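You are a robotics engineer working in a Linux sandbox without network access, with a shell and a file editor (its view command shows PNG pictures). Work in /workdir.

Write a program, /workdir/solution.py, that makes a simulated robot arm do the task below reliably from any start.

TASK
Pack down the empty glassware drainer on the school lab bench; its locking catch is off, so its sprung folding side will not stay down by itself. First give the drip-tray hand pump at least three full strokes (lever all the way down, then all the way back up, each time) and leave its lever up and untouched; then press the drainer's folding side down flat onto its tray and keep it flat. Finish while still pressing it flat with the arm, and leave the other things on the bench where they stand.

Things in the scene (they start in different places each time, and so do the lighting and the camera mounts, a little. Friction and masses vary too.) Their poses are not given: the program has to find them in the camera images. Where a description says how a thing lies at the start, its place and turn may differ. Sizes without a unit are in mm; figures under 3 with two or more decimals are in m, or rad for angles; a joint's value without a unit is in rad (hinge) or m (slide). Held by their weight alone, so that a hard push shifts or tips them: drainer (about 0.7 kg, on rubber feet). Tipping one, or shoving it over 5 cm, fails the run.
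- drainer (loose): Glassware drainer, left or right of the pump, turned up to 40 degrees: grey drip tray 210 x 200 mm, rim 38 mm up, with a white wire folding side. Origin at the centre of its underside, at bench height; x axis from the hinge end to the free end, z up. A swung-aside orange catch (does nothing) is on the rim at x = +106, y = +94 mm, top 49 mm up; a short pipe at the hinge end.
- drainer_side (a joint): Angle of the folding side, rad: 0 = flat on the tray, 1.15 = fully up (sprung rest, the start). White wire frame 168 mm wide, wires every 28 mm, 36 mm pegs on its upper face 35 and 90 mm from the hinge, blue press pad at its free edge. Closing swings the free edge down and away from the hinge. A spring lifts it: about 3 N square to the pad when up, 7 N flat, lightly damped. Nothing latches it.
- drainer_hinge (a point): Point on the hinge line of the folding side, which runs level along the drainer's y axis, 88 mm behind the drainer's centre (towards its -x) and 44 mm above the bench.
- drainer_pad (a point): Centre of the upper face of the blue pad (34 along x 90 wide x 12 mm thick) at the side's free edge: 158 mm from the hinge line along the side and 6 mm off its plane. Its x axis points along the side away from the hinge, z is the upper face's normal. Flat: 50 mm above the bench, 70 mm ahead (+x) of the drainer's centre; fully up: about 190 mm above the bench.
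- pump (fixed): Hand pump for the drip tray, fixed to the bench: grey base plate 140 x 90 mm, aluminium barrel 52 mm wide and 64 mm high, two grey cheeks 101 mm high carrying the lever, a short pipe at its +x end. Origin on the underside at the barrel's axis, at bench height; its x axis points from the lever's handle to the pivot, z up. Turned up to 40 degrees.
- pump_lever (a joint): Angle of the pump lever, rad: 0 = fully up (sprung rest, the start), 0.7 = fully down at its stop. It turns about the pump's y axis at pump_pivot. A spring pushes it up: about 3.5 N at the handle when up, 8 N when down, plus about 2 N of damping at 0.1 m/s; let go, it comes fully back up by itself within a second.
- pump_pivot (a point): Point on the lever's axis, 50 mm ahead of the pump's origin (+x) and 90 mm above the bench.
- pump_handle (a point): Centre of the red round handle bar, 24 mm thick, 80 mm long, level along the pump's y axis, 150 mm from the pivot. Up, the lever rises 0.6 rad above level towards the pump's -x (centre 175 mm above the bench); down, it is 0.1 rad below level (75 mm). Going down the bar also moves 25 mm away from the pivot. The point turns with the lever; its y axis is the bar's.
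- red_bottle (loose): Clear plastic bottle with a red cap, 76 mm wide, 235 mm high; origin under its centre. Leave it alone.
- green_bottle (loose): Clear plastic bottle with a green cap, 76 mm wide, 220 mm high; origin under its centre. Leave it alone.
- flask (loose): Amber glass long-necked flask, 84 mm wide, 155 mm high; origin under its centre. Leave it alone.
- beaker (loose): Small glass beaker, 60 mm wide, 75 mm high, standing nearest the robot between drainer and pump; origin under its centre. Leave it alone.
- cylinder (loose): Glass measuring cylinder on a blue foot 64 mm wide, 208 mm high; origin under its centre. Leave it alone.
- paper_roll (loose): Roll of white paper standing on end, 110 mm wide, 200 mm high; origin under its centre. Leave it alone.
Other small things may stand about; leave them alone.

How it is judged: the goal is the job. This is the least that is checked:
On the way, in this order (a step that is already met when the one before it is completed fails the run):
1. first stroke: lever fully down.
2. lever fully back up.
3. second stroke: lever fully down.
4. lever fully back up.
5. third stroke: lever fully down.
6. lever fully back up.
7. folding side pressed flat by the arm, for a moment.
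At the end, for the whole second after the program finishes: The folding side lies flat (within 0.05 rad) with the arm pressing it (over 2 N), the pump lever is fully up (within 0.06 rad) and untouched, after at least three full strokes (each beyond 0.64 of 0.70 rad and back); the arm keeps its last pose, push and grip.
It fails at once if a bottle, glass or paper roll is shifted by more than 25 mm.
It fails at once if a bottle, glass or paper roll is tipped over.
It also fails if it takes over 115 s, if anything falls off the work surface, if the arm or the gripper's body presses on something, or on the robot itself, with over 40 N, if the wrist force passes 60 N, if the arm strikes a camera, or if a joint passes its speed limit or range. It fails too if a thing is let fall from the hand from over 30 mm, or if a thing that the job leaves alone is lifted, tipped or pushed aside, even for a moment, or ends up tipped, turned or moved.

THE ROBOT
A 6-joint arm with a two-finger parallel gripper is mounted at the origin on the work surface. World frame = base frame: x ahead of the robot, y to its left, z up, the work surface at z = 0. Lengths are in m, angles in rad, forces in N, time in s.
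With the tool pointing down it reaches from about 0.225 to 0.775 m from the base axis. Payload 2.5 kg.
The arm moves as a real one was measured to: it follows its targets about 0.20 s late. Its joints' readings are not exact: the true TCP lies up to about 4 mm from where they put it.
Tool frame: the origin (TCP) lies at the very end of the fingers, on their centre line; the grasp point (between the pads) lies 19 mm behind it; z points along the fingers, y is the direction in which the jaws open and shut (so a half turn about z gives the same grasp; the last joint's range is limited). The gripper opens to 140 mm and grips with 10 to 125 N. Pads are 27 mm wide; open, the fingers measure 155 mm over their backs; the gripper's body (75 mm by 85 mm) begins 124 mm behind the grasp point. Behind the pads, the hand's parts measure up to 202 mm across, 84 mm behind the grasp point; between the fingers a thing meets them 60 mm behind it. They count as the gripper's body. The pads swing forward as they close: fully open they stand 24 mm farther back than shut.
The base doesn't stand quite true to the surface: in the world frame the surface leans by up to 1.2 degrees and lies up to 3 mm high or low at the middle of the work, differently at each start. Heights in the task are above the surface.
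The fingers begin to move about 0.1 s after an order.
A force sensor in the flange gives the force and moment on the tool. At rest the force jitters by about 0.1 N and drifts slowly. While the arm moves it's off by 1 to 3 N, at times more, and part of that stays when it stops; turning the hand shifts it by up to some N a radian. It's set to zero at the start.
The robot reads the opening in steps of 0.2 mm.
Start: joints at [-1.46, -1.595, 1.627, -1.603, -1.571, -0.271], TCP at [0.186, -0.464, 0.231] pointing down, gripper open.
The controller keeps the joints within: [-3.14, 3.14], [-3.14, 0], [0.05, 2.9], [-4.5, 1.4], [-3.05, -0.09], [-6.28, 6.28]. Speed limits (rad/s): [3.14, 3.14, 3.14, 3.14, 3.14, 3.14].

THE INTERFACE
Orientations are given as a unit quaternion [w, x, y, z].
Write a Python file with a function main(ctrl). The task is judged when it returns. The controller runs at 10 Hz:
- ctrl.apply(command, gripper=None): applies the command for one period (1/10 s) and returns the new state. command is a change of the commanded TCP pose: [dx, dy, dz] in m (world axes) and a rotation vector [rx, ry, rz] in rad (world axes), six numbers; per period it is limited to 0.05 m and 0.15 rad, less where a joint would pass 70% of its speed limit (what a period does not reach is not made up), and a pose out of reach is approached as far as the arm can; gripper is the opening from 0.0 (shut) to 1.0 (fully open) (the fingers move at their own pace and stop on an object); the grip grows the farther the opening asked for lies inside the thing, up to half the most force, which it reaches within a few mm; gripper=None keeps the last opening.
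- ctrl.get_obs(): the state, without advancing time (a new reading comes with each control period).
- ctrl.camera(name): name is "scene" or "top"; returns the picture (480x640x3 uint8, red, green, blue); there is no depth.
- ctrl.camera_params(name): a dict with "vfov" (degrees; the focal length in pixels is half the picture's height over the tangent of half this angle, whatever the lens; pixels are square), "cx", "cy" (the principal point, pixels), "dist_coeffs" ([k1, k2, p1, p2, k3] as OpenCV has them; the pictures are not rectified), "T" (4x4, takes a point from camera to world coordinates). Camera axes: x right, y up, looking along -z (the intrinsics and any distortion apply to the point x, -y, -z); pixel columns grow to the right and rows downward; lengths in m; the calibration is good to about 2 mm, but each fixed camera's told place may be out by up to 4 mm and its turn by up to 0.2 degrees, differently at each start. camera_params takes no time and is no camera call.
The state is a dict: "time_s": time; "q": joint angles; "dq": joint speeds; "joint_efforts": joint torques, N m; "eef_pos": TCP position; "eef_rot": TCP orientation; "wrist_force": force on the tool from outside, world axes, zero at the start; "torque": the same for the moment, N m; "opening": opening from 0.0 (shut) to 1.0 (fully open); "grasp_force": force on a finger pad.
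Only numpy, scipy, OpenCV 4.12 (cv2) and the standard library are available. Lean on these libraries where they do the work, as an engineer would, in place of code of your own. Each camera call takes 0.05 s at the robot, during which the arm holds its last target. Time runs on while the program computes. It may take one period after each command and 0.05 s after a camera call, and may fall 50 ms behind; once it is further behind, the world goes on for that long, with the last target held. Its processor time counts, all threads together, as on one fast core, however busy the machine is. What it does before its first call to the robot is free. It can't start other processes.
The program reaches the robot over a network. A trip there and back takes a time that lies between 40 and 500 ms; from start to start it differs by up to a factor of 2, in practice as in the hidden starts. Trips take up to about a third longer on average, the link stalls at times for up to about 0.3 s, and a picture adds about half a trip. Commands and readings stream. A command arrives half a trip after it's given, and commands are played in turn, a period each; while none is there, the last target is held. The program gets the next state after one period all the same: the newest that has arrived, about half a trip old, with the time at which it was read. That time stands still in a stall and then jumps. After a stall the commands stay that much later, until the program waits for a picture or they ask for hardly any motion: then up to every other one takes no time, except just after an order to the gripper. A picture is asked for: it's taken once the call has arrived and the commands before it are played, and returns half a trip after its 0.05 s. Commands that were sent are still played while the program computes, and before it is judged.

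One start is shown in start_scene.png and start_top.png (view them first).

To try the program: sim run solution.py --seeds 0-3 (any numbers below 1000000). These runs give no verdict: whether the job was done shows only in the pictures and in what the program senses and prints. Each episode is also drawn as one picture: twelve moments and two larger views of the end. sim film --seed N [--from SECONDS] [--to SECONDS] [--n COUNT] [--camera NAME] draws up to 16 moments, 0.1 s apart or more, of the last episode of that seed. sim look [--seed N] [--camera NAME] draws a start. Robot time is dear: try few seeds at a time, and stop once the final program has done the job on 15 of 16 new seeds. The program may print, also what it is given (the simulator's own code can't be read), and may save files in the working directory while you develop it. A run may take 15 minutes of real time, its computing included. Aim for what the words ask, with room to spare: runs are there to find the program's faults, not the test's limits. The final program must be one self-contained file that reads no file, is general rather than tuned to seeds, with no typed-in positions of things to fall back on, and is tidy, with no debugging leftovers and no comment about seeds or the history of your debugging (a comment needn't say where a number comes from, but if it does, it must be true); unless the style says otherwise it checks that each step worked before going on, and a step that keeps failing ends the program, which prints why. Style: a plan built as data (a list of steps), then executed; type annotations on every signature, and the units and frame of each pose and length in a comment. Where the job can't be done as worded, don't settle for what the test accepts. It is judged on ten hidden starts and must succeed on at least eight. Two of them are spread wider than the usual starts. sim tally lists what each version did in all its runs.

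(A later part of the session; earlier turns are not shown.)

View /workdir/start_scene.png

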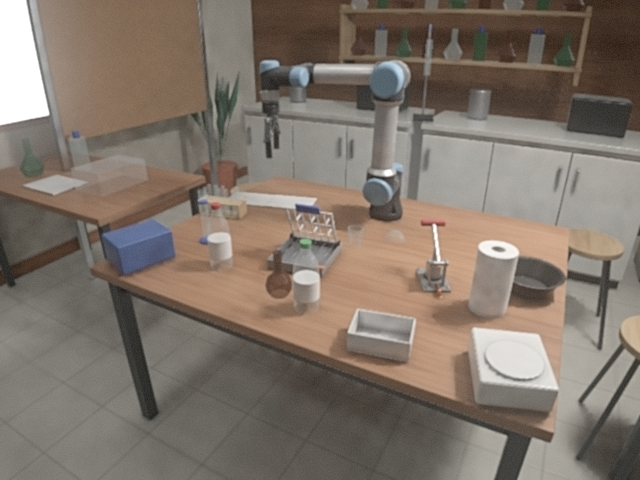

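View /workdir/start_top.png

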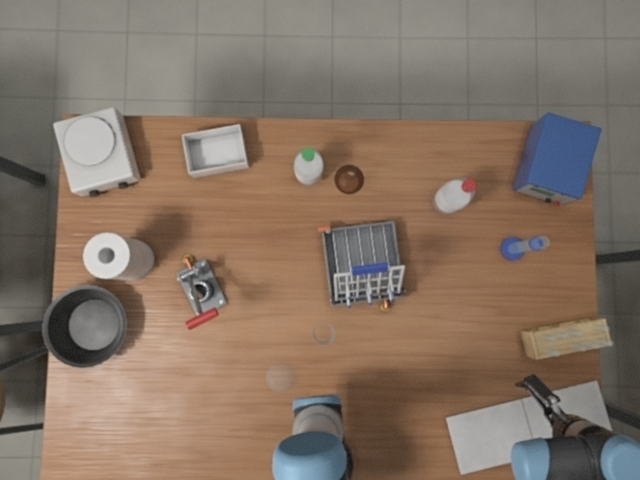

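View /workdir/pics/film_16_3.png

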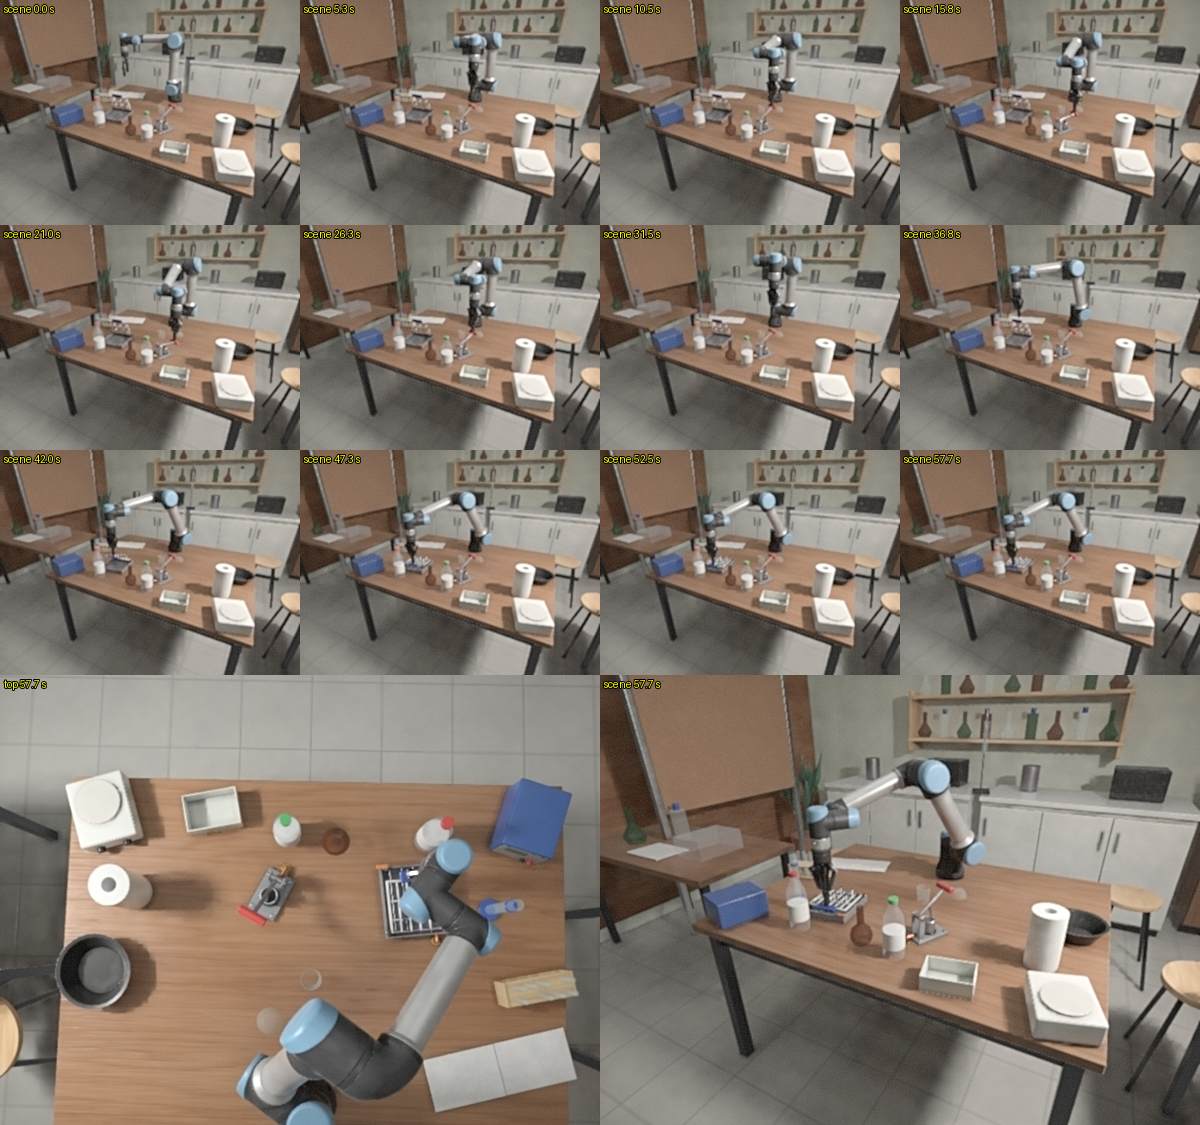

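```bash
cd /workdir; cat > solution.py <<'E'
"""Stroke the drip-tray pump three times, then fold the drainer's side flat and hold it.

The red handle and the blue pad are found by fitting their outlines in the top camera.
Both are pushed with the shut fingertips, the tool pointing down and its y axis along the
hinge. The handle's height and both end stops are found with the wrist force sensor.

Units: m, rad, N, s. "World" is the robot's base frame. A part's "own frame" has its
origin at the part's reference point (pump_handle, drainer_pad) in the sprung-up position,
z up and x along the x axis of the pump or the drainer.
"""
from __future__ import annotations

import math
from dataclasses import dataclass
from typing import Any, Callable, Iterator

import cv2
import numpy as np
from scipy.optimize import least_squares
from scipy.spatial import ConvexHull
from scipy.spatial.transform import Rotation

Array = np.ndarray
UP = np.array([0.0, 0.0, 1.0])  # unit vector, world

# Arm
PERIOD = 0.1            # s
TRAVEL_Z = 0.29         # m, world: TCP height that clears everything on the bench
TRAVEL_SPEED = 0.20     # m/s, mean
TURN_SPEED = 0.6        # rad/s, mean
APPROACH_SPEED = 0.07   # m/s, mean
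TIP_HALF_WIDTH = 0.0135  # m, along tool x
HEIGHT_DOUBT = 0.014    # m, world z: bench lean and offset plus the TCP's error
CONTACT_FORCE = 2.0     # N: more than this means the fingertips touch something
STOP_FORCE = 4.0        # N on top of the spring's force: an end stop is reached
ABORT_FORCE = 35.0      # N
CREEP_SPEED = 0.004     # m/s, at most
CREEP_LEAD = 0.0012     # m, world z: how far the target may run ahead near a stop

# Pump
LEVER_LENGTH = 0.150    # m, pivot to the handle's centre
LEVER_RISE = 0.6        # rad above level when up
LEVER_TRAVEL = 0.7      # rad, up to down
PIVOT_Z = 0.090         # m above the bench
BAR_RADIUS = 0.012      # m
LEVER_CLEAR = -0.08     # rad: point of the stroke's path where the tips are off the bar
LEVER_NEARLY_UP = 0.025  # rad
STROKE_TIME = 2.4       # s, each way
STOP_TOLERANCE = 0.005  # m, world z: between the lever's expected and felt stop

# Drainer
SIDE_UP = 1.15          # rad
SIDE_CLEAR = 1.32       # rad: point of the fold's path where the tips are off the pad
HINGE_Z = 0.044         # m above the bench
PAD_RADIUS = 0.158      # m from the hinge, along the side
PAD_OFFSET = 0.006      # m, the side's plane to the pad's upper face
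FOLD_TIME = 6.0         # s
HOLD_FORCE = 6.0        # N on top of the spring's force
HOLD_STIFFNESS = 10e3   # N/m: arm and tray together

ATTEMPTS = 2            # per step


class StepFailed(Exception):
    """A step's check did not pass."""


def require(condition: bool, reason: str) -> None:
    if not condition:
        raise StepFailed(reason)


# ---------------------------------------------------------------- geometry

@dataclass
class Pose:
    """A part's own frame."""

    position: Array  # m, world
    yaw: float       # rad about world z

    def to_world(self, points: Array) -> Array:
        """Points in m, from the own frame to the world."""
        return Rotation.from_euler("z", self.yaw).apply(points) + self.position


def grid(xs: Any, ys: Any, zs: Any) -> Array:
    """All combinations of the coordinates, one point a row."""
    return np.stack(np.meshgrid(xs, ys, zs), axis=-1).reshape(-1, 3)


def lever_tip(angle: float) -> Array:
    """TCP (m, handle's own frame) that holds the lever at `angle` (rad).

    The flat tips roll over the bar: were they to drag, friction could jam the raised lever.
    """
    rise = LEVER_RISE - angle
    roll = BAR_RADIUS * (LEVER_TRAVEL / 2 - angle)
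    return np.array([LEVER_LENGTH * (math.cos(LEVER_RISE) - math.cos(rise)) + roll, 0.0,
                     LEVER_LENGTH * (math.sin(rise) - math.sin(LEVER_RISE)) + BAR_RADIUS])


def pad_point(angle: float, radius: float) -> Array:
    """Point of the pad's face `radius` (m) along the side at `angle` (rad).

    In m from the hinge, in the drainer's axes.
    """
    return Rotation.from_euler("y", -angle).apply([radius, 0.0, PAD_OFFSET])


def side_tip(angle: float) -> Array:
    """TCP (m, pad's own frame) whose leading edge holds the side at `angle` (rad).

    While the side is steep the edge slides 6 mm towards the hinge, so that friction
    presses the drainer onto the bench and cannot tip it.
    """
    radius = PAD_RADIUS + float(np.interp(angle, [0.6, SIDE_UP], [0.001, 0.007]))
    return pad_point(angle, radius) - pad_point(SIDE_UP, PAD_RADIUS) - [TIP_HALF_WIDTH, 0, 0]


# ------------------------------------------------------------------ vision

def colour_index(picture: Array, weights: tuple[float, float, float]) -> Array:
    """Weighted sum of red, green and blue, relative to the pixel's brightness."""
    return (picture @ np.float32(weights)) / (picture.sum(axis=2) + 30.0)


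@dataclass(frozen=True)
class Part:
    """What a coloured part looks like in its sprung-up position."""

    name: str
    colour: tuple[float, float, float]  # weights for colour_index
    levels: tuple[float, ...]           # thresholds of that index to try
    height: float                       # m, reference point above the bench
    corners: Array                      # m, own frame: their hull is the part
    base: Array                         # m, own frame: points on the grey body below it


def handle_part() -> Part:
    height = PIVOT_Z + LEVER_LENGTH * math.sin(LEVER_RISE)  # m above the bench
    origin_x = LEVER_LENGTH * math.cos(LEVER_RISE) - 0.050  # m, own frame: pump's origin
    bar = np.array([[BAR_RADIUS * math.cos(a), y, BAR_RADIUS * math.sin(a)]
                    for a in np.linspace(0, 2 * math.pi, 16, endpoint=False)
                    for y in (-0.040, 0.040)])
    plate = grid(origin_x + np.linspace(-0.04, 0.06, 11), np.linspace(-0.035, 0.035, 8), -height)
    return Part("red pump handle", (1, -2, 1), (0.12, 0.17, 0.22), height, bar, plate)


def pad_part() -> Part:
    ahead, _, above = pad_point(SIDE_UP, PAD_RADIUS)  # m from the hinge, drainer's axes
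    height = HINGE_Z + above                          # m above the bench
    box = Rotation.from_euler("y", -SIDE_UP).apply(
        grid([-0.017, 0.017], [-0.045, 0.045], [-0.012, 0.0]))
    tray = grid(0.088 - ahead + np.linspace(-0.095, 0.095, 20), np.linspace(-0.09, 0.09, 19),
                0.038 - height)
    return Part("blue drainer pad", (-0.5, -0.5, 1), (0.07, 0.11, 0.15), height, box, tray)


class Camera:
    """A fixed camera's lens and place."""

    def __init__(self, params: dict[str, Any], rows: int) -> None:
        focal = rows / 2 / math.tan(math.radians(params["vfov"]) / 2)  # pixels
        self.matrix = np.array([[focal, 0, params["cx"]], [0, focal, params["cy"]], [0, 0, 1]])
        self.distortion = np.asarray(params["dist_coeffs"], float)
        to_world = np.asarray(params["T"], float)
        self.axes = to_world[:3, :3] * [1, -1, -1]  # OpenCV's camera axes, world
        self.place = to_world[:3, 3]                # m, world

    def project(self, points: Array) -> Array:
        """Pixels of points (m, world)."""
        local = (points - self.place) @ self.axes
        return cv2.projectPoints(local, np.zeros(3), np.zeros(3), self.matrix,
                                 self.distortion)[0][:, 0]

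    def at_height(self, pixel: Array, z: float) -> Array:
        """Point (m, world) seen at `pixel` that lies at height `z` (m, world)."""
        x, y = cv2.undistortPoints(pixel.reshape(1, 1, 2), self.matrix, self.distortion)[0, 0]
        ray = self.axes @ [x, y, 1.0]
        return self.place + ray * (z - self.place[2]) / ray[2]


def shape_of(moments: dict[str, float], origin: Array) -> Array:
    """A region's centre (2 numbers) and oriented extent (3 numbers), in pixels."""
    centre = origin + np.array([moments["m10"], moments["m01"]]) / moments["m00"]
    spread = np.array([[moments["mu20"], moments["mu11"]], [moments["mu11"], moments["mu02"]]])
    values, vectors = np.linalg.eigh(spread / moments["m00"])
    extent = (vectors * np.sqrt(12 * values.clip(0))) @ vectors.T
    return np.r_[centre, extent[0, 0], math.sqrt(2) * extent[0, 1], extent[1, 1]]


def oblong_blobs(picture: Array, part: Part) -> Iterator[Array]:
    """Shapes of the oblong regions that have the part's colour and roughly its size."""
    index = colour_index(picture, part.colour)
    for level in part.levels:
        count, labels, stats, _ = cv2.connectedComponentsWithStats(np.uint8(index > level))
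        for label in range(1, count):
            left, top, width, height, area = stats[label]
            if 100 <= area <= 800:
                region = np.uint8(labels[top:top + height, left:left + width] == label)
                moments = cv2.moments(region, binaryImage=True)
                unevenness = math.hypot(moments["mu20"] - moments["mu02"], 2 * moments["mu11"])
                if unevenness > 0.5 * (moments["mu20"] + moments["mu02"]):
                    yield shape_of(moments, np.array([left, top]))


def fit_outline(camera: Camera, part: Part, blob: Array, yaw: float) -> tuple[Pose, float]:
    """Pose near `yaw` (rad, world) whose outline matches the blob, and the misfit in pixels."""
    seen = camera.at_height(blob[:2], part.height)  # m, world

    def pose(change: Array) -> Pose:
        """`change`: world x and y in m, yaw in rad."""
        return Pose(seen + [change[0], change[1], 0.0], yaw + change[2])

    def misfit(change: Array) -> Array:
        pixels = camera.project(pose(change).to_world(part.corners)) - blob[:2]
        outline = np.float32(pixels[ConvexHull(pixels).vertices])
        return shape_of(cv2.moments(outline), blob[:2]) - blob

    def slopes(change: Array) -> Array:
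        steps = np.diag([1e-3, 1e-3, 1e-2])
        return np.array([(misfit(change + s) - misfit(change - s)) / (2 * s.sum())
                         for s in steps]).T

    fit = least_squares(misfit, np.zeros(3), slopes, method="lm", max_nfev=6)
    return pose(fit.x), float(np.linalg.norm(fit.fun))


def find_part(picture: Array, camera: Camera, part: Part) -> Pose:
    """The part's own frame, from a top picture."""
    warmth = colour_index(picture, (1, 0, -1))  # high on the wooden bench, low on grey

    def base_warmth(pose: Pose) -> float:
        columns, rows = np.rint(camera.project(pose.to_world(part.base))).astype(int).T
        samples = warmth[rows.clip(0, warmth.shape[0] - 1), columns.clip(0, warmth.shape[1] - 1)]
        return float(samples.clip(0).mean())

    matches = []
    for blob in oblong_blobs(picture, part):
        slant = math.atan2(math.sqrt(2) * blob[3], blob[2] - blob[4]) / 2  # rad, in the picture
        along = (camera.at_height(blob[:2] + [math.cos(slant), math.sin(slant)], part.height)
                 - camera.at_height(blob[:2], part.height))
        yaw = math.atan2(along[1], along[0]) + math.pi / 2
        # The outline leaves a half turn open; the grey body lies on the true side.
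        fits = [fit_outline(camera, part, blob, yaw + turn) for turn in (0.0, math.pi)]
        pose, misfit = min(fits, key=lambda fit: base_warmth(fit[0]))
        if misfit < 9.0 and base_warmth(pose) < 0.11:
            matches.append((pose, misfit))
    require(bool(matches), f"the {part.name} is not in the top picture")
    return min(matches, key=lambda match: match[1])[0]


# --------------------------------------------------------------------- arm

def eased(duration: float) -> Array:
    """Progress from 0 to 1, a value each period, starting and ending at rest."""
    count = max(4, math.ceil(duration / PERIOD))
    return 0.5 - 0.5 * np.cos(np.linspace(0, math.pi, count + 1)[1:])


class Arm:
    """Moves the shut gripper, pointing down, and watches the wrist force."""

    def __init__(self, ctrl: Any) -> None:
        self.ctrl = ctrl
        self.state = ctrl.get_obs()
        self.target = self.position      # m, world: commanded TCP
        self.yaw = self.measured_yaw()   # rad, world: commanded heading of tool x
        self.bias = np.zeros(3)          # N, world: the sensor's reading out of contact
        self.trail: list[Array] = []     # m, world: targets since the tips were last free

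    @property
    def position(self) -> Array:
        """Measured TCP, m, world."""
        return np.array(self.state["eef_pos"], float)

    @property
    def force(self) -> Array:
        """Contact force on the tool, N, world."""
        return np.asarray(self.state["wrist_force"]) - self.bias

    def measured_yaw(self) -> float:
        """Heading of tool x, rad, world."""
        x, y, _ = Rotation.from_quat(self.state["eef_rot"], scalar_first=True).apply([1, 0, 0])
        return math.atan2(y, x)

    def command(self, target: Array, turn: float = 0.0, guarded: bool = True) -> None:
        """One period: go to `target` (m, world) and turn by `turn` (rad about world z)."""
        self.state = self.ctrl.apply(np.r_[target - self.target, 0.0, 0.0, turn], gripper=0.0)
        self.target, self.yaw = target, self.yaw + turn
        if guarded:
            if not self.trail or np.linalg.norm(target - self.trail[-1]) > 0.003:
                self.trail.append(target)
            load = np.linalg.norm(self.force)
            require(load < ABORT_FORCE, f"the wrist force rose to {load:.0f} N")

    def settle(self, min_time: float = 0.4) -> Array:
        """Hold until fresh readings show the arm at rest; returns the mean force (N, world)."""
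        readings = {}
        for period in range(1, 50):
            self.command(self.target)
            readings[self.state["time_s"]] = np.r_[self.position, self.force]
            recent = np.array(list(readings.values())[-3:])
            still = len(recent) == 3 and np.ptp(recent[:, :3], axis=0).max() < 0.0003
            arrived = np.linalg.norm(self.position - self.target) < 0.005
            if still and arrived and period * PERIOD >= min_time:
                return recent[:, 3:].mean(axis=0)
        raise StepFailed("the arm did not come to rest at its target")

    def tare(self) -> None:
        """Come to rest out of contact and zero the force."""
        self.bias = self.bias + self.settle()
        self.trail = [self.target]

    def line(self, goal: Array, speed: float = APPROACH_SPEED) -> None:
        """Move straight to `goal` (m, world) at a mean `speed` (m/s)."""
        start = self.target
        for share in eased(float(np.linalg.norm(goal - start)) / speed):
            self.command(start + share * (goal - start))

    def follow(self, path: Callable[[float], Array], start: float, end: float,
               duration: float) -> None:
        """Move along `path` (rad -> m, world) from `start` to `end` (rad)."""
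        for share in eased(duration):
            self.command(path(start + share * (end - start)))

    def travel(self, goal: Array, yaw: float) -> None:
        """Rise, swing round the base and descend on `goal` (m, world).

        Tool x ends up along `yaw` (rad, world) or against it, whichever is nearer.
        """
        self.line(np.r_[self.target[:2], TRAVEL_Z])
        start, end = (np.array([math.hypot(p[0], p[1]), math.atan2(p[1], p[0])])
                      for p in (self.target, goal))  # radius in m, bearing in rad, world
        turn = (yaw - self.yaw + math.pi / 2) % math.pi - math.pi / 2
        distance = math.hypot(end[0] - start[0], (end[1] - start[1]) * (start[0] + end[0]) / 2)
        shares = eased(max(distance / TRAVEL_SPEED, abs(turn) / TURN_SPEED))
        for share, advance in zip(shares, np.diff(shares, prepend=0.0)):
            radius, bearing = start + share * (end - start)
            self.command(np.array([radius * math.cos(bearing), radius * math.sin(bearing),
                                   TRAVEL_Z]), turn * advance)
        self.line(goal)
        self.tare()

    def press_to_stop(self, depth: float) -> tuple[float, float]:
        """Push a sprung part down, by up to `depth` (m), until it meets its end stop.

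        Returns the TCP's height there (m, world) and the spring's force (N). The target
        stays within CREEP_LEAD of the measured TCP, which bounds the force however late
        the readings are.
        """
        spring = self.settle()[2]
        require(spring > 1.5 * CONTACT_FORCE, "the fingertips do not feel the spring")
        sag = self.position[2] - self.target[2]  # m: the arm's give under the spring
        floor = self.position[2] - depth         # m, world
        for _ in range(300):
            if self.force[2] > spring + STOP_FORCE:
                return self.position[2], spring
            require(self.position[2] > floor, "there is no end stop where it should be")
            room = self.target[2] - (self.position[2] - sag - CREEP_LEAD)
            self.command(self.target - UP * np.clip(room, 0.0, CREEP_SPEED * PERIOD))
        raise StepFailed("the end stop was not reached in time")

    def back_out(self) -> None:
        """Retrace the way into contact, then take the measured pose as the commanded one."""
        for target in self.trail[::-1]:
            self.command(target, guarded=False)
        for _ in range(15):
            self.command(self.target, guarded=False)
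        self.target, self.yaw, self.trail = self.position, self.measured_yaw(), []


# --------------------------------------------------------------------- job

class Job:
    """The steps of the task; each one checks its own result."""

    def __init__(self, ctrl: Any) -> None:
        self.ctrl = ctrl
        self.arm = Arm(ctrl)
        self.lookout = np.r_[self.arm.target[:2], TRAVEL_Z]  # m, world: hides nothing
        self.handle: Pose
        self.pad: Pose
        self.stop_margin: float  # rad of lever travel left to the slow approach
        self.side_spring: float  # N, vertical, with the side flat
        self.flat_z: float       # m, world: TCP height with the side flat

    def on_lever(self, angle: float) -> Array:
        """TCP (m, world) for a lever angle (rad)."""
        return self.handle.to_world(lever_tip(angle))

    def on_side(self, angle: float) -> Array:
        """TCP (m, world) for an angle (rad) of the folding side."""
        return self.pad.to_world(side_tip(angle))

    def locate(self) -> None:
        picture = np.mean([self.ctrl.camera("top") for _ in range(2)], axis=0, dtype=np.float32)
        camera = Camera(self.ctrl.camera_params("top"), picture.shape[0])
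        self.handle = find_part(picture, camera, handle_part())
        self.pad = find_part(picture, camera, pad_part())
        for name, pose in (("handle", self.handle), ("pad", self.pad)):
            yaw = math.degrees(math.remainder(pose.yaw, 2 * math.pi))
            print(f"  {name} at {pose.position.round(3)} m, turned {yaw:.0f} degrees")

    def withdraw(self) -> None:
        """Leave the work and clear the camera's view."""
        self.arm.back_out()
        self.arm.travel(self.lookout, self.arm.yaw)

    def touch_handle(self) -> None:
        """Correct the handle's height by meeting it in the direction in which it gives."""
        arm = self.arm
        ahead = self.on_lever(0.01) - self.on_lever(0.0)
        ahead /= -ahead[2]                       # world; m of way per m of descent
        reach = HEIGHT_DOUBT + 0.004             # m, above and below the expected height
        expected = self.handle.to_world(BAR_RADIUS * UP)  # m, world: top of the bar
        arm.travel(expected - reach * ahead, self.handle.yaw)

        free_z = arm.position[2]  # m, world: last height without contact
        while arm.force[2] < CONTACT_FORCE:
            require(arm.position[2] > expected[2] - reach, "the fingertips missed the handle")
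            require(arm.target[2] > expected[2] - 2 * reach, "the arm does not follow")
            free_z = arm.position[2]
            arm.command(arm.target + 0.008 * PERIOD * ahead)
        touch_z = (free_z + arm.position[2]) / 2  # m, world
        require(arm.settle()[2] > CONTACT_FORCE, "the contact with the handle did not last")

        self.handle.position = self.handle.position + (touch_z - expected[2]) * UP
        self.stop_margin = STOP_TOLERANCE / LEVER_LENGTH
        print(f"  handle felt {1000 * (touch_z - expected[2]):+.1f} mm from its nominal height")
        arm.line(self.on_lever(LEVER_CLEAR), speed=0.02)
        arm.tare()

    def lever_down(self) -> None:
        arm = self.arm
        stop_z = self.on_lever(LEVER_TRAVEL)[2]  # m, world
        arm.follow(self.on_lever, LEVER_CLEAR, LEVER_TRAVEL - self.stop_margin, STROKE_TIME)
        felt_z, spring = arm.press_to_stop(arm.target[2] - stop_z + STOP_TOLERANCE + 0.002)
        require(abs(felt_z - stop_z) < STOP_TOLERANCE, "the lever stopped short of a full stroke")
        self.stop_margin = (felt_z - stop_z + 0.001) / LEVER_LENGTH
        print(f"  stop felt {1000 * (self.on_lever(0.0)[2] - felt_z):.1f} mm down, "
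              f"spring {spring:.1f} N")

    def lever_up(self) -> None:
        """The lever must still push on the tips just below its rest, and then come free."""
        arm = self.arm
        arm.follow(self.on_lever, LEVER_TRAVEL - self.stop_margin, LEVER_NEARLY_UP, STROKE_TIME)
        touching = arm.settle()[2]
        arm.follow(self.on_lever, LEVER_NEARLY_UP, LEVER_CLEAR, 0.6)
        free = arm.settle()[2]
        require(touching - free > 0.75 * CONTACT_FORCE, "the lever did not follow back up")
        require(free < 1.5 * CONTACT_FORCE, "the fingertips did not come off the handle")
        arm.tare()
        print(f"  push just below rest {touching - free:.1f} N")

    def stroke(self) -> None:
        self.lever_down()
        self.lever_up()

    def fold_side(self) -> None:
        arm = self.arm
        arm.travel(self.on_side(SIDE_CLEAR), self.pad.yaw)
        arm.follow(self.on_side, SIDE_CLEAR, HEIGHT_DOUBT / PAD_RADIUS, FOLD_TIME)
        self.flat_z, self.side_spring = arm.press_to_stop(2 * HEIGHT_DOUBT + 0.004)
        print(f"  stop felt {1000 * (self.flat_z - self.on_side(0.0)[2]):+.1f} mm from its "
              f"nominal height, spring {self.side_spring:.1f} N")

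    def hold_flat(self) -> None:
        """Trim the push to a little more than the spring's, and check that it stays."""
        arm = self.arm
        for _ in range(4):
            push = arm.settle(min_time=1.5)[2]
            excess = push - self.side_spring - HOLD_FORCE
            if abs(excess) < HOLD_FORCE / 3:
                require(abs(arm.position[2] - self.flat_z) < 0.002, "the side is not at its stop")
                print(f"  holding with {push:.1f} N")
                return
            arm.command(arm.target + UP * excess / HOLD_STIFFNESS)
        raise StepFailed("the push on the pad does not stay steady")


@dataclass(frozen=True)
class Step:
    name: str
    action: Callable[[Job], None]
    recovery: tuple[Callable[[Job], None], ...] = ()  # run before another attempt


LOOK_AGAIN = (Job.withdraw, Job.locate)
PLAN = [
    Step("locate the pump and the drainer", Job.locate),
    Step("touch the pump handle", Job.touch_handle, LOOK_AGAIN),
    Step("first stroke", Job.stroke, (*LOOK_AGAIN, Job.touch_handle)),
    Step("second stroke", Job.stroke, (*LOOK_AGAIN, Job.touch_handle)),
    Step("third stroke", Job.stroke, (*LOOK_AGAIN, Job.touch_handle)),
    Step("fold the side flat", Job.fold_side, LOOK_AGAIN),
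    Step("hold the side flat", Job.hold_flat, (*LOOK_AGAIN, Job.fold_side)),
]


def execute(job: Job, step: Step) -> bool:
    """Run a step, recovering and repeating if it fails; says whether it worked."""
    for attempt in range(ATTEMPTS):
        print(f"{job.arm.state['time_s']:5.1f} s: {step.name}")
        try:
            for action in (*(step.recovery if attempt else ()), step.action):
                action(job)
            return True
        except StepFailed as failure:
            print(f"  failed: {failure}")
    return False


def main(ctrl: Any) -> None:
    job = Job(ctrl)
    for step in PLAN:
        if not execute(job, step):
            print(f"Giving up: could not {step.name!r} in {ATTEMPTS} attempts.")
            job.arm.back_out()
            return
    print("Done: three full strokes, the lever is up and the side is held flat.")
E
cat > tv.py <<'E'
import glob,pickle,time,math,numpy as np, solution as S
for k,f in enumerate(sorted(glob.glob('data/g_*.pkl'))):
    d=pickle.load(open(f,'rb')); pic=np.mean(d['top'][:2],0,dtype=np.float32); cam=S.Camera(d['top_p'],480); t=time.time(); out=''
    for part in(S.handle_part(),S.pad_part()):
        p=S.find_part(pic,cam,part); w=S.colour_index(pic,(1,0,-1))
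        def bw(p):
            c,r=np.rint(cam.project(p.to_world(part.base))).astype(int).T; return w[r.clip(0,479),c.clip(0,639)].clip(0).mean()
        ms=[S.fit_outline(cam,part,b,p.yaw)[1] for b in S.oblong_blobs(pic,part)]
        out+=' | %s %4.0f warm %.3f/%.3f %s'%((p.position[:2]*1000).round(1),math.degrees(math.remainder(p.yaw,2*math.pi)),bw(p),bw(S.Pose(p.position,p.yaw+math.pi)),np.round(ms,1))
    print(k,out,'%.2fs'%(time.time()-t))
# reach at travel height (UR5e lengths); tool length from the start pose
q=[-1.460328,-1.594512,1.627248]
zw=.1625-.425*math.sin(q[1])-.3922*math.sin(q[1]+q[2]); L=zw-.2312; print('wrist above tcp',L)
for z in(.05,.2,.29): print(z,math.hypot(math.sqrt(.8172**2-(z+L-.1625)**2)+.0997,.1333))
E
python3 tv.py
```

```text
0  | [ 477.7 -197.8]   10 warm 0.002/0.184 [1.2 2.9 4.3] | [583.8 233.9]  -48 warm 0.002/0.044 [1.2 2.  6.8] 0.19s
1  | [404.5 323.1]    5 warm 0.002/0.169 [1.1 1.5 6.2] | [ 556.  -172.1]   49 warm 0.003/0.040 [1.6 5.4 8.9] 0.15s
2  | [521.4 164.6]  -28 warm 0.003/0.156 [7.1 1.2 3.  5.8] | [ 559.9 -307.2]    6 warm 0.002/0.041 [2.1 4.2 7.1] 0.17s
3  | [555.  -86.7]  -20 warm 0.010/0.191 [1.1 5.  2.9 5.1] | [473.6 296.5]  -19 warm 0.003/0.043 [0.4 2.1 5.3] 0.18s
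4  | [619.3 220.6]  -51 warm 0.004/0.157 [2.1 4.3 3.2 5.8] | [ 475.3 -278.6]  -32 warm 0.002/0.040 [0.5 2.8 5. ] 0.18s
5  | [ 526.1 -273.4]  -12 warm 0.010/0.166 [1.3 3.2 5.3] | [484.1 174.1]  -20 warm 0.004/0.044 [0.6 2.7 5.4] 0.15s
6  | [547.7 152.9]   11 warm 0.014/0.156 [0.9 2.6 2.5 4.3] | [ 472.8 -250.9]  -35 warm 0.002/0.038 [1.3 1.4 3.6] 0.17s
7  | [ 482.9 -110.9]   -5 warm 0.017/0.172 [1.4 3.8 7.7] | [438.2 304.6]   -2 warm 0.005/0.041 [ 1.4 13.7 28.5  3.5  7.2] 0.21s
8  | [409.4 137.9]   36 warm 0.005/0.166 [1.5 5.2] | [ 446.7 -230. ]   24 warm 0.009/0.042 [2.4 4.9 7.9] 0.14s
9  | [ 337.3 -292. ]  -28 warm 0.003/0.155 [6.5 1.  2.7 4.9] | [496.4 156.2]    5 warm 0.003/0.039 [0.8 2.9 5.3] 0.18s
10  | [ 423.8 -164. ]  -58 warm 0.019/0.188 [1.2 3.2 5.9] | [654.7 163.6]  -67 warm 0.003/0.047 [1.3 1.5 5.3] 0.17s
11  | [ 405.8 -322.6]   31 warm 0.007/0.183 [1.  2.9 5.6] | [443.7 183.7]  -24 warm 0.007/0.042 [1.6 3.5 6.9] 0.16s
12  | [657.5 235.6]  -65 warm 0.008/0.156 [1.4 6.  3.2 7. ] | [ 444.8 -198.2]  -44 warm 0.004/0.038 [ 0.7  2.8 18.   5. ] 0.20s
13  | [513.  289.5]  -41 warm 0.004/0.180 [1.3 4.9 3.3 5.2] | [ 462.4 -243.9]  -36 warm 0.003/0.044 [0.4 3.1 5.3] 0.19s
wrist above tcp 0.343343722386918
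0.05 0.8936157967875288
0.2 0.8334598193484768
0.29 0.779111666520346
```

```bash
cd /workdir; cat > wrap.txt <<'E'

_main=main
def main(ctrl):
    import pickle,time
    log=[]; d={}
    class P:
        def __getattr__(s,n): return getattr(ctrl,n)
        def apply(s,c,gripper=None):
            o=ctrl.apply(c,gripper); log.append((o['time_s'],*c[:3],*o['eef_pos'],*o['wrist_force'])); return o
    for n in('top','scene'): d[n+'_p']=ctrl.camera_params(n); d[n]=[ctrl.camera(n)]
    _main(P())
    for n in('top','scene'): d[n].append(ctrl.camera(n))
    d['log']=np.array(log); f='data/r_%d.pkl'%time.time_ns(); pickle.dump(d,open(f,'wb')); print(f)
E
cat solution.py wrap.txt > dev.py; sim run dev.py --seeds 0,4,10,12 || sim run dev.py --seeds 10-13
```

```text
seed 0: ran (66.29 s, 0.07 s of it while the program computed)
  peaks (forces smoothed over 0.04 s; joint_speed as a share of its limit): {'wrist_N': 24.2, 'joint_speed': 0.38}
  printed:
      0.8 s: locate the pump and the drainer
      handle at [ 0.478 -0.198  0.175] m, turned 10 degrees
      pad at [0.584 0.234 0.191] m, turned -48 degrees
      0.8 s: touch the pump handle
      handle felt +2.6 mm from its nominal height
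     12.3 s: first stroke
      stop felt 100.3 mm down, spring 8.5 N
      push just below rest 2.7 N
     24.1 s: second stroke
      stop felt 100.7 mm down, spring 8.5 N
      push just below rest 2.6 N
     34.0 s: third stroke
      stop felt 100.3 mm down, spring 8.7 N
      push just below rest 2.5 N
     43.1 s: fold the side flat
      stop felt +7.1 mm from its nominal height, spring 6.2 N
     60.7 s: hold the side flat
      holding with 13.1 N
    Done: three full strokes, the lever is up and the side is held flat.
    data/r_1799219838023966717.pkl
seed 4: ran (67.13 s, 0.1 s of it while the program computed)
  peaks (forces smoothed over 0.04 s; joint_speed as a share of its limit): {'wrist_N': 21.32, 'joint_speed': 0.19}
  printed:
      0.9 s: locate the pump and the drainer
      handle at [ 0.526 -0.273  0.175] m, turned -12 degrees
      pad at [0.484 0.174 0.191] m, turned -20 degrees
      0.9 s: touch the pump handle
      handle felt +7.0 mm from its nominal height
     12.0 s: first stroke
      stop felt 99.7 mm down, spring 8.6 N
      push just below rest 2.6 N
     23.8 s: second stroke
      stop felt 99.7 mm down, spring 8.4 N
      push just below rest 2.4 N
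     33.4 s: third stroke
      stop felt 99.7 mm down, spring 8.3 N
      push just below rest 2.6 N
     43.2 s: fold the side flat
      stop felt +5.3 mm from its nominal height, spring 6.1 N
     61.5 s: hold the side flat
      holding with 12.9 N
    Done: three full strokes, the lever is up and the side is held flat.
    data/r_1799219842097856052.pkl
seed 10: ran (67.89 s, 0.09 s of it while the program computed)
  peaks (forces smoothed over 0.04 s; joint_speed as a share of its limit): {'wrist_N': 24.89, 'joint_speed': 0.4}
  printed:
      0.8 s: locate the pump and the drainer
      handle at [ 0.406 -0.323  0.175] m, turned 31 degrees
      pad at [0.444 0.184 0.191] m, turned -24 degrees
      0.8 s: touch the pump handle
      handle felt +4.0 mm from its nominal height
     12.6 s: first stroke
      stop felt 100.1 mm down, spring 7.8 N
      push just below rest 2.4 N
     24.6 s: second stroke
      stop felt 100.2 mm down, spring 8.5 N
      push just below rest 2.2 N
     34.2 s: third stroke
      stop felt 100.3 mm down, spring 8.7 N
      push just below rest 2.1 N
     43.8 s: fold the side flat
      stop felt +5.6 mm from its nominal height, spring 6.1 N
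     62.2 s: hold the side flat
      holding with 12.9 N
    Done: three full strokes, the lever is up and the side is held flat.
    data/r_1799219842207181123.pkl
seed 12: ran (75.16 s, 0.11 s of it while the program computed)
  peaks (forces smoothed over 0.04 s; joint_speed as a share of its limit): {'wrist_N': 20.23, 'joint_speed': 0.2}
  printed:
      1.0 s: locate the pump and the drainer
      handle at [0.513 0.289 0.175] m, turned -42 degrees
      pad at [ 0.462 -0.244  0.191] m, turned -36 degrees
      1.0 s: touch the pump handle
      handle felt +0.3 mm from its nominal height
     16.2 s: first stroke
      stop felt 100.5 mm down, spring 8.2 N
      push just below rest 3.0 N
     29.4 s: second stroke
      stop felt 100.6 mm down, spring 8.2 N
      push just below rest 3.1 N
     39.6 s: third stroke
      stop felt 100.5 mm down, spring 8.3 N
      push just below rest 3.3 N
     49.6 s: fold the side flat
      stop felt +6.3 mm from its nominal height, spring 6.5 N
     69.2 s: hold the side flat
      holding with 13.0 N
    Done: three full strokes, the lever is up and the side is held flat.
    data/r_1799219841055188046.pkl
seed 0 drawn, picture: /workdir/pics/film_20_0.png
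seed 4 drawn, picture: /workdir/pics/film_20_4.png
seed 10 drawn, picture: /workdir/pics/film_20_10.png
seed 12 drawn, picture: /workdir/pics/film_20_12.png
4 run
```

View /workdir/pics/film_20_10.png

```bash
cd /workdir; cat > ba.py <<'E'
import glob,pickle,sys,cv2,numpy as np, solution as S
fs=sorted(glob.glob('data/r_*.pkl'))[-int(sys.argv[1]):]; rows=[]
for f in fs:
    d=pickle.load(open(f,'rb')); pad=S.find_part(d['top'][0].astype(np.float32),S.Camera(d['top_p'],480),S.pad_part()); row=[]
    for n,h,z in(('scene',52,.08),('top',80,.04)):
        c=S.Camera(d[n+'_p'],480).project(np.array([np.r_[pad.to_world([.03,0,0])[:2],z]]))[0].astype(int)
        a,b=[im[c[1]-h:c[1]+h,c[0]-h:c[0]+h,::-1] for im in d[n]]
        an=np.dstack([a[...,1],a[...,1],b[...,1]])
        row+=[cv2.resize(x,(420,420),interpolation=cv2.INTER_CUBIC) for x in(b,an)]
    rows.append(np.hstack(row))
    L=d['log']; i=np.where(L[:,6]>.285)[0][-1]; L=L[i:]; j=np.argmin(abs(L[:,6]-.206)); F=L[:,7:]-L[j+8,7:]
    print(f); print(np.c_[L[:,6]*1000,pad.to_world([1,0,0])[0]*0+F[:,0]*np.cos(pad.yaw)+F[:,1]*np.sin(pad.yaw),F[:,2]][j+15::7].round(1).T.tolist())
cv2.imwrite('z.png',np.vstack(rows))
E
python3 ba.py 4
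```

View /workdir/z.png

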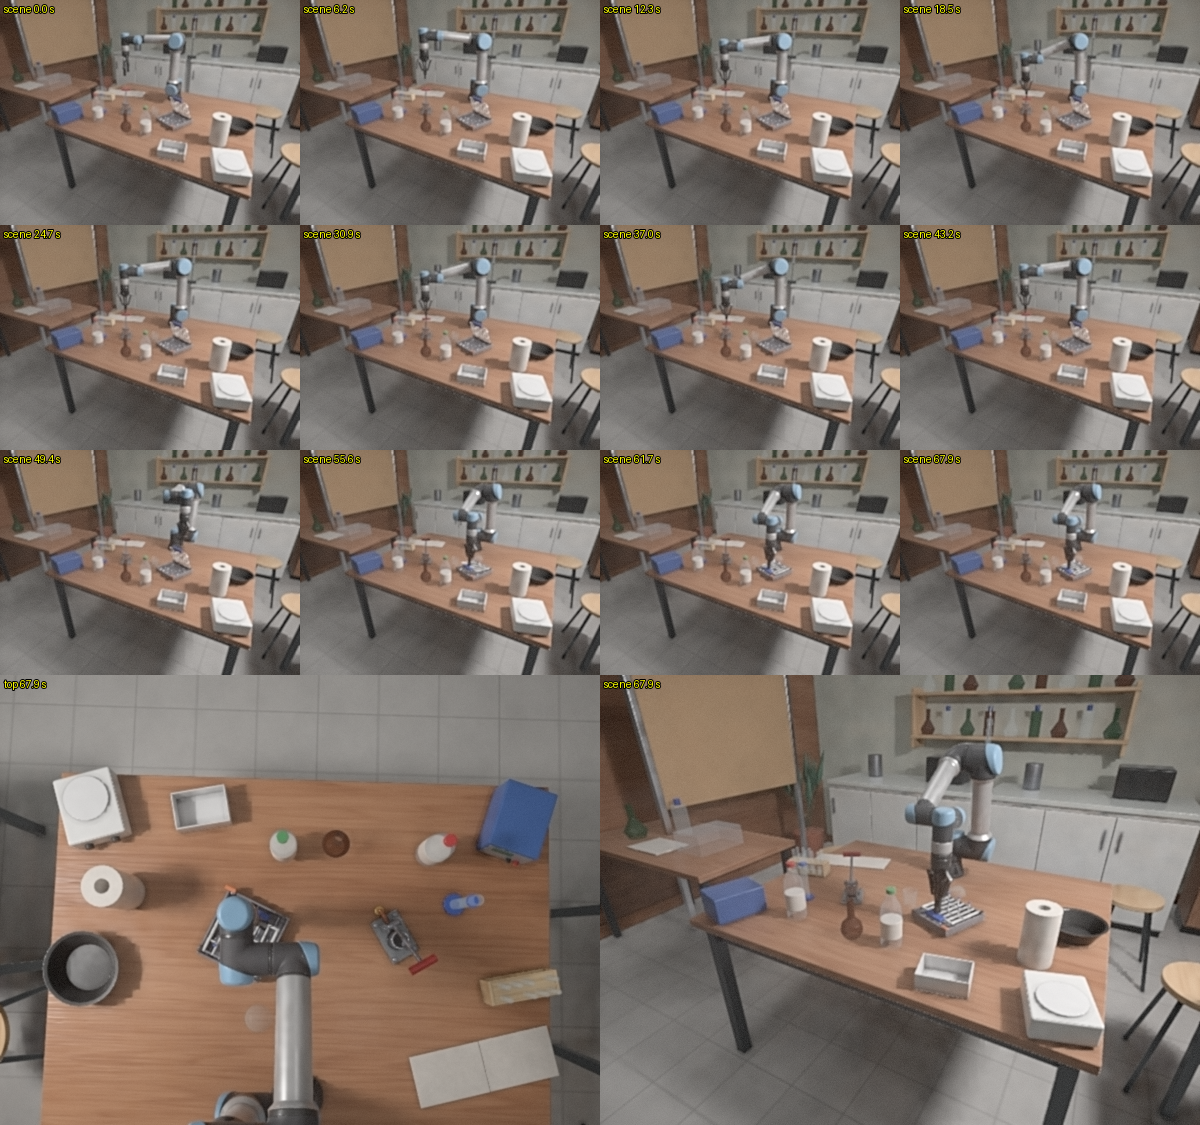

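```text
data/r_1799219838023966717.pkl
[[203.7, 197.8, 185.1, 162.2, 133.9, 104.7, 81.4, 67.2, 64.6, 63.7, 62.4, 61.2, 60.0, 58.9, 57.8, 57.0, 56.7, 56.8, 56.9, 56.9], [0.0, -2.6, -2.0, -0.5, -1.4, -5.0, -6.9, -7.1, -6.7, -6.4, -6.2, -6.2, -6.3, -6.0, -5.5, -6.6, -7.8, -7.7, -7.3, -7.2], [0.1, 1.6, 3.3, 5.8, 5.5, 4.3, 5.0, 5.9, 6.0, 6.2, 6.4, 6.4, 6.6, 6.9, 6.9, 12.1, 15.5, 15.6, 13.3, 12.8]]
data/r_1799219841055188046.pkl
[[204.0, 198.8, 187.8, 165.4, 138.8, 111.1, 83.7, 68.6, 64.4, 64.1, 62.9, 61.9, 60.9, 60.0, 58.9, 58.0, 57.2, 56.4, 56.0, 56.0, 56.0, 56.1], [-0.3, -0.4, -1.5, 0.0, 1.6, 1.2, -1.5, -2.7, -3.5, -3.3, -2.7, -2.2, -1.9, -1.6, -1.8, -1.2, -0.9, -1.9, -4.8, -4.7, -4.9, -4.0], [-0.1, 0.0, 5.0, 6.2, 7.1, 6.6, 6.2, 6.4, 6.4, 6.3, 6.4, 6.6, 6.7, 6.7, 6.9, 6.9, 6.9, 9.3, 14.9, 15.2, 15.1, 13.1]]
data/r_1799219842097856052.pkl
[[204.0, 198.5, 185.6, 163.0, 134.9, 107.9, 81.6, 67.0, 64.2, 63.4, 62.1, 60.8, 59.6, 58.5, 57.2, 56.2, 55.2, 54.9, 54.9, 55.1, 55.1], [-0.3, 0.0, -1.0, -0.2, 1.2, -2.3, -5.7, -6.9, -6.6, -6.5, -6.4, -6.2, -5.7, -5.8, -5.4, -5.0, -7.2, -9.4, -9.4, -7.6, -7.5], [-0.8, -0.3, 5.4, 6.1, 7.2, 5.4, 5.3, 5.9, 6.4, 6.2, 6.0, 6.4, 6.7, 7.0, 7.0, 7.1, 11.4, 16.7, 16.5, 13.4, 12.9]]
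data/r_1799219842207181123.pkl
[[203.6, 199.5, 185.4, 163.4, 135.7, 106.3, 82.6, 67.4, 64.1, 63.1, 61.8, 60.6, 59.4, 58.3, 57.1, 56.0, 55.3, 55.2, 55.2, 55.5], [-0.7, -0.4, -2.0, -0.6, 0.7, -4.2, -6.8, -7.1, -7.2, -6.9, -6.5, -6.3, -6.1, -6.2, -5.8, -5.5, -9.4, -9.9, -9.9, -8.0], [0.2, 0.2, 4.2, 6.5, 6.6, 5.1, 5.5, 6.2, 6.3, 6.6, 6.7, 6.6, 6.6, 7.2, 7.5, 7.5, 16.7, 18.4, 18.2, 13.4]]
```

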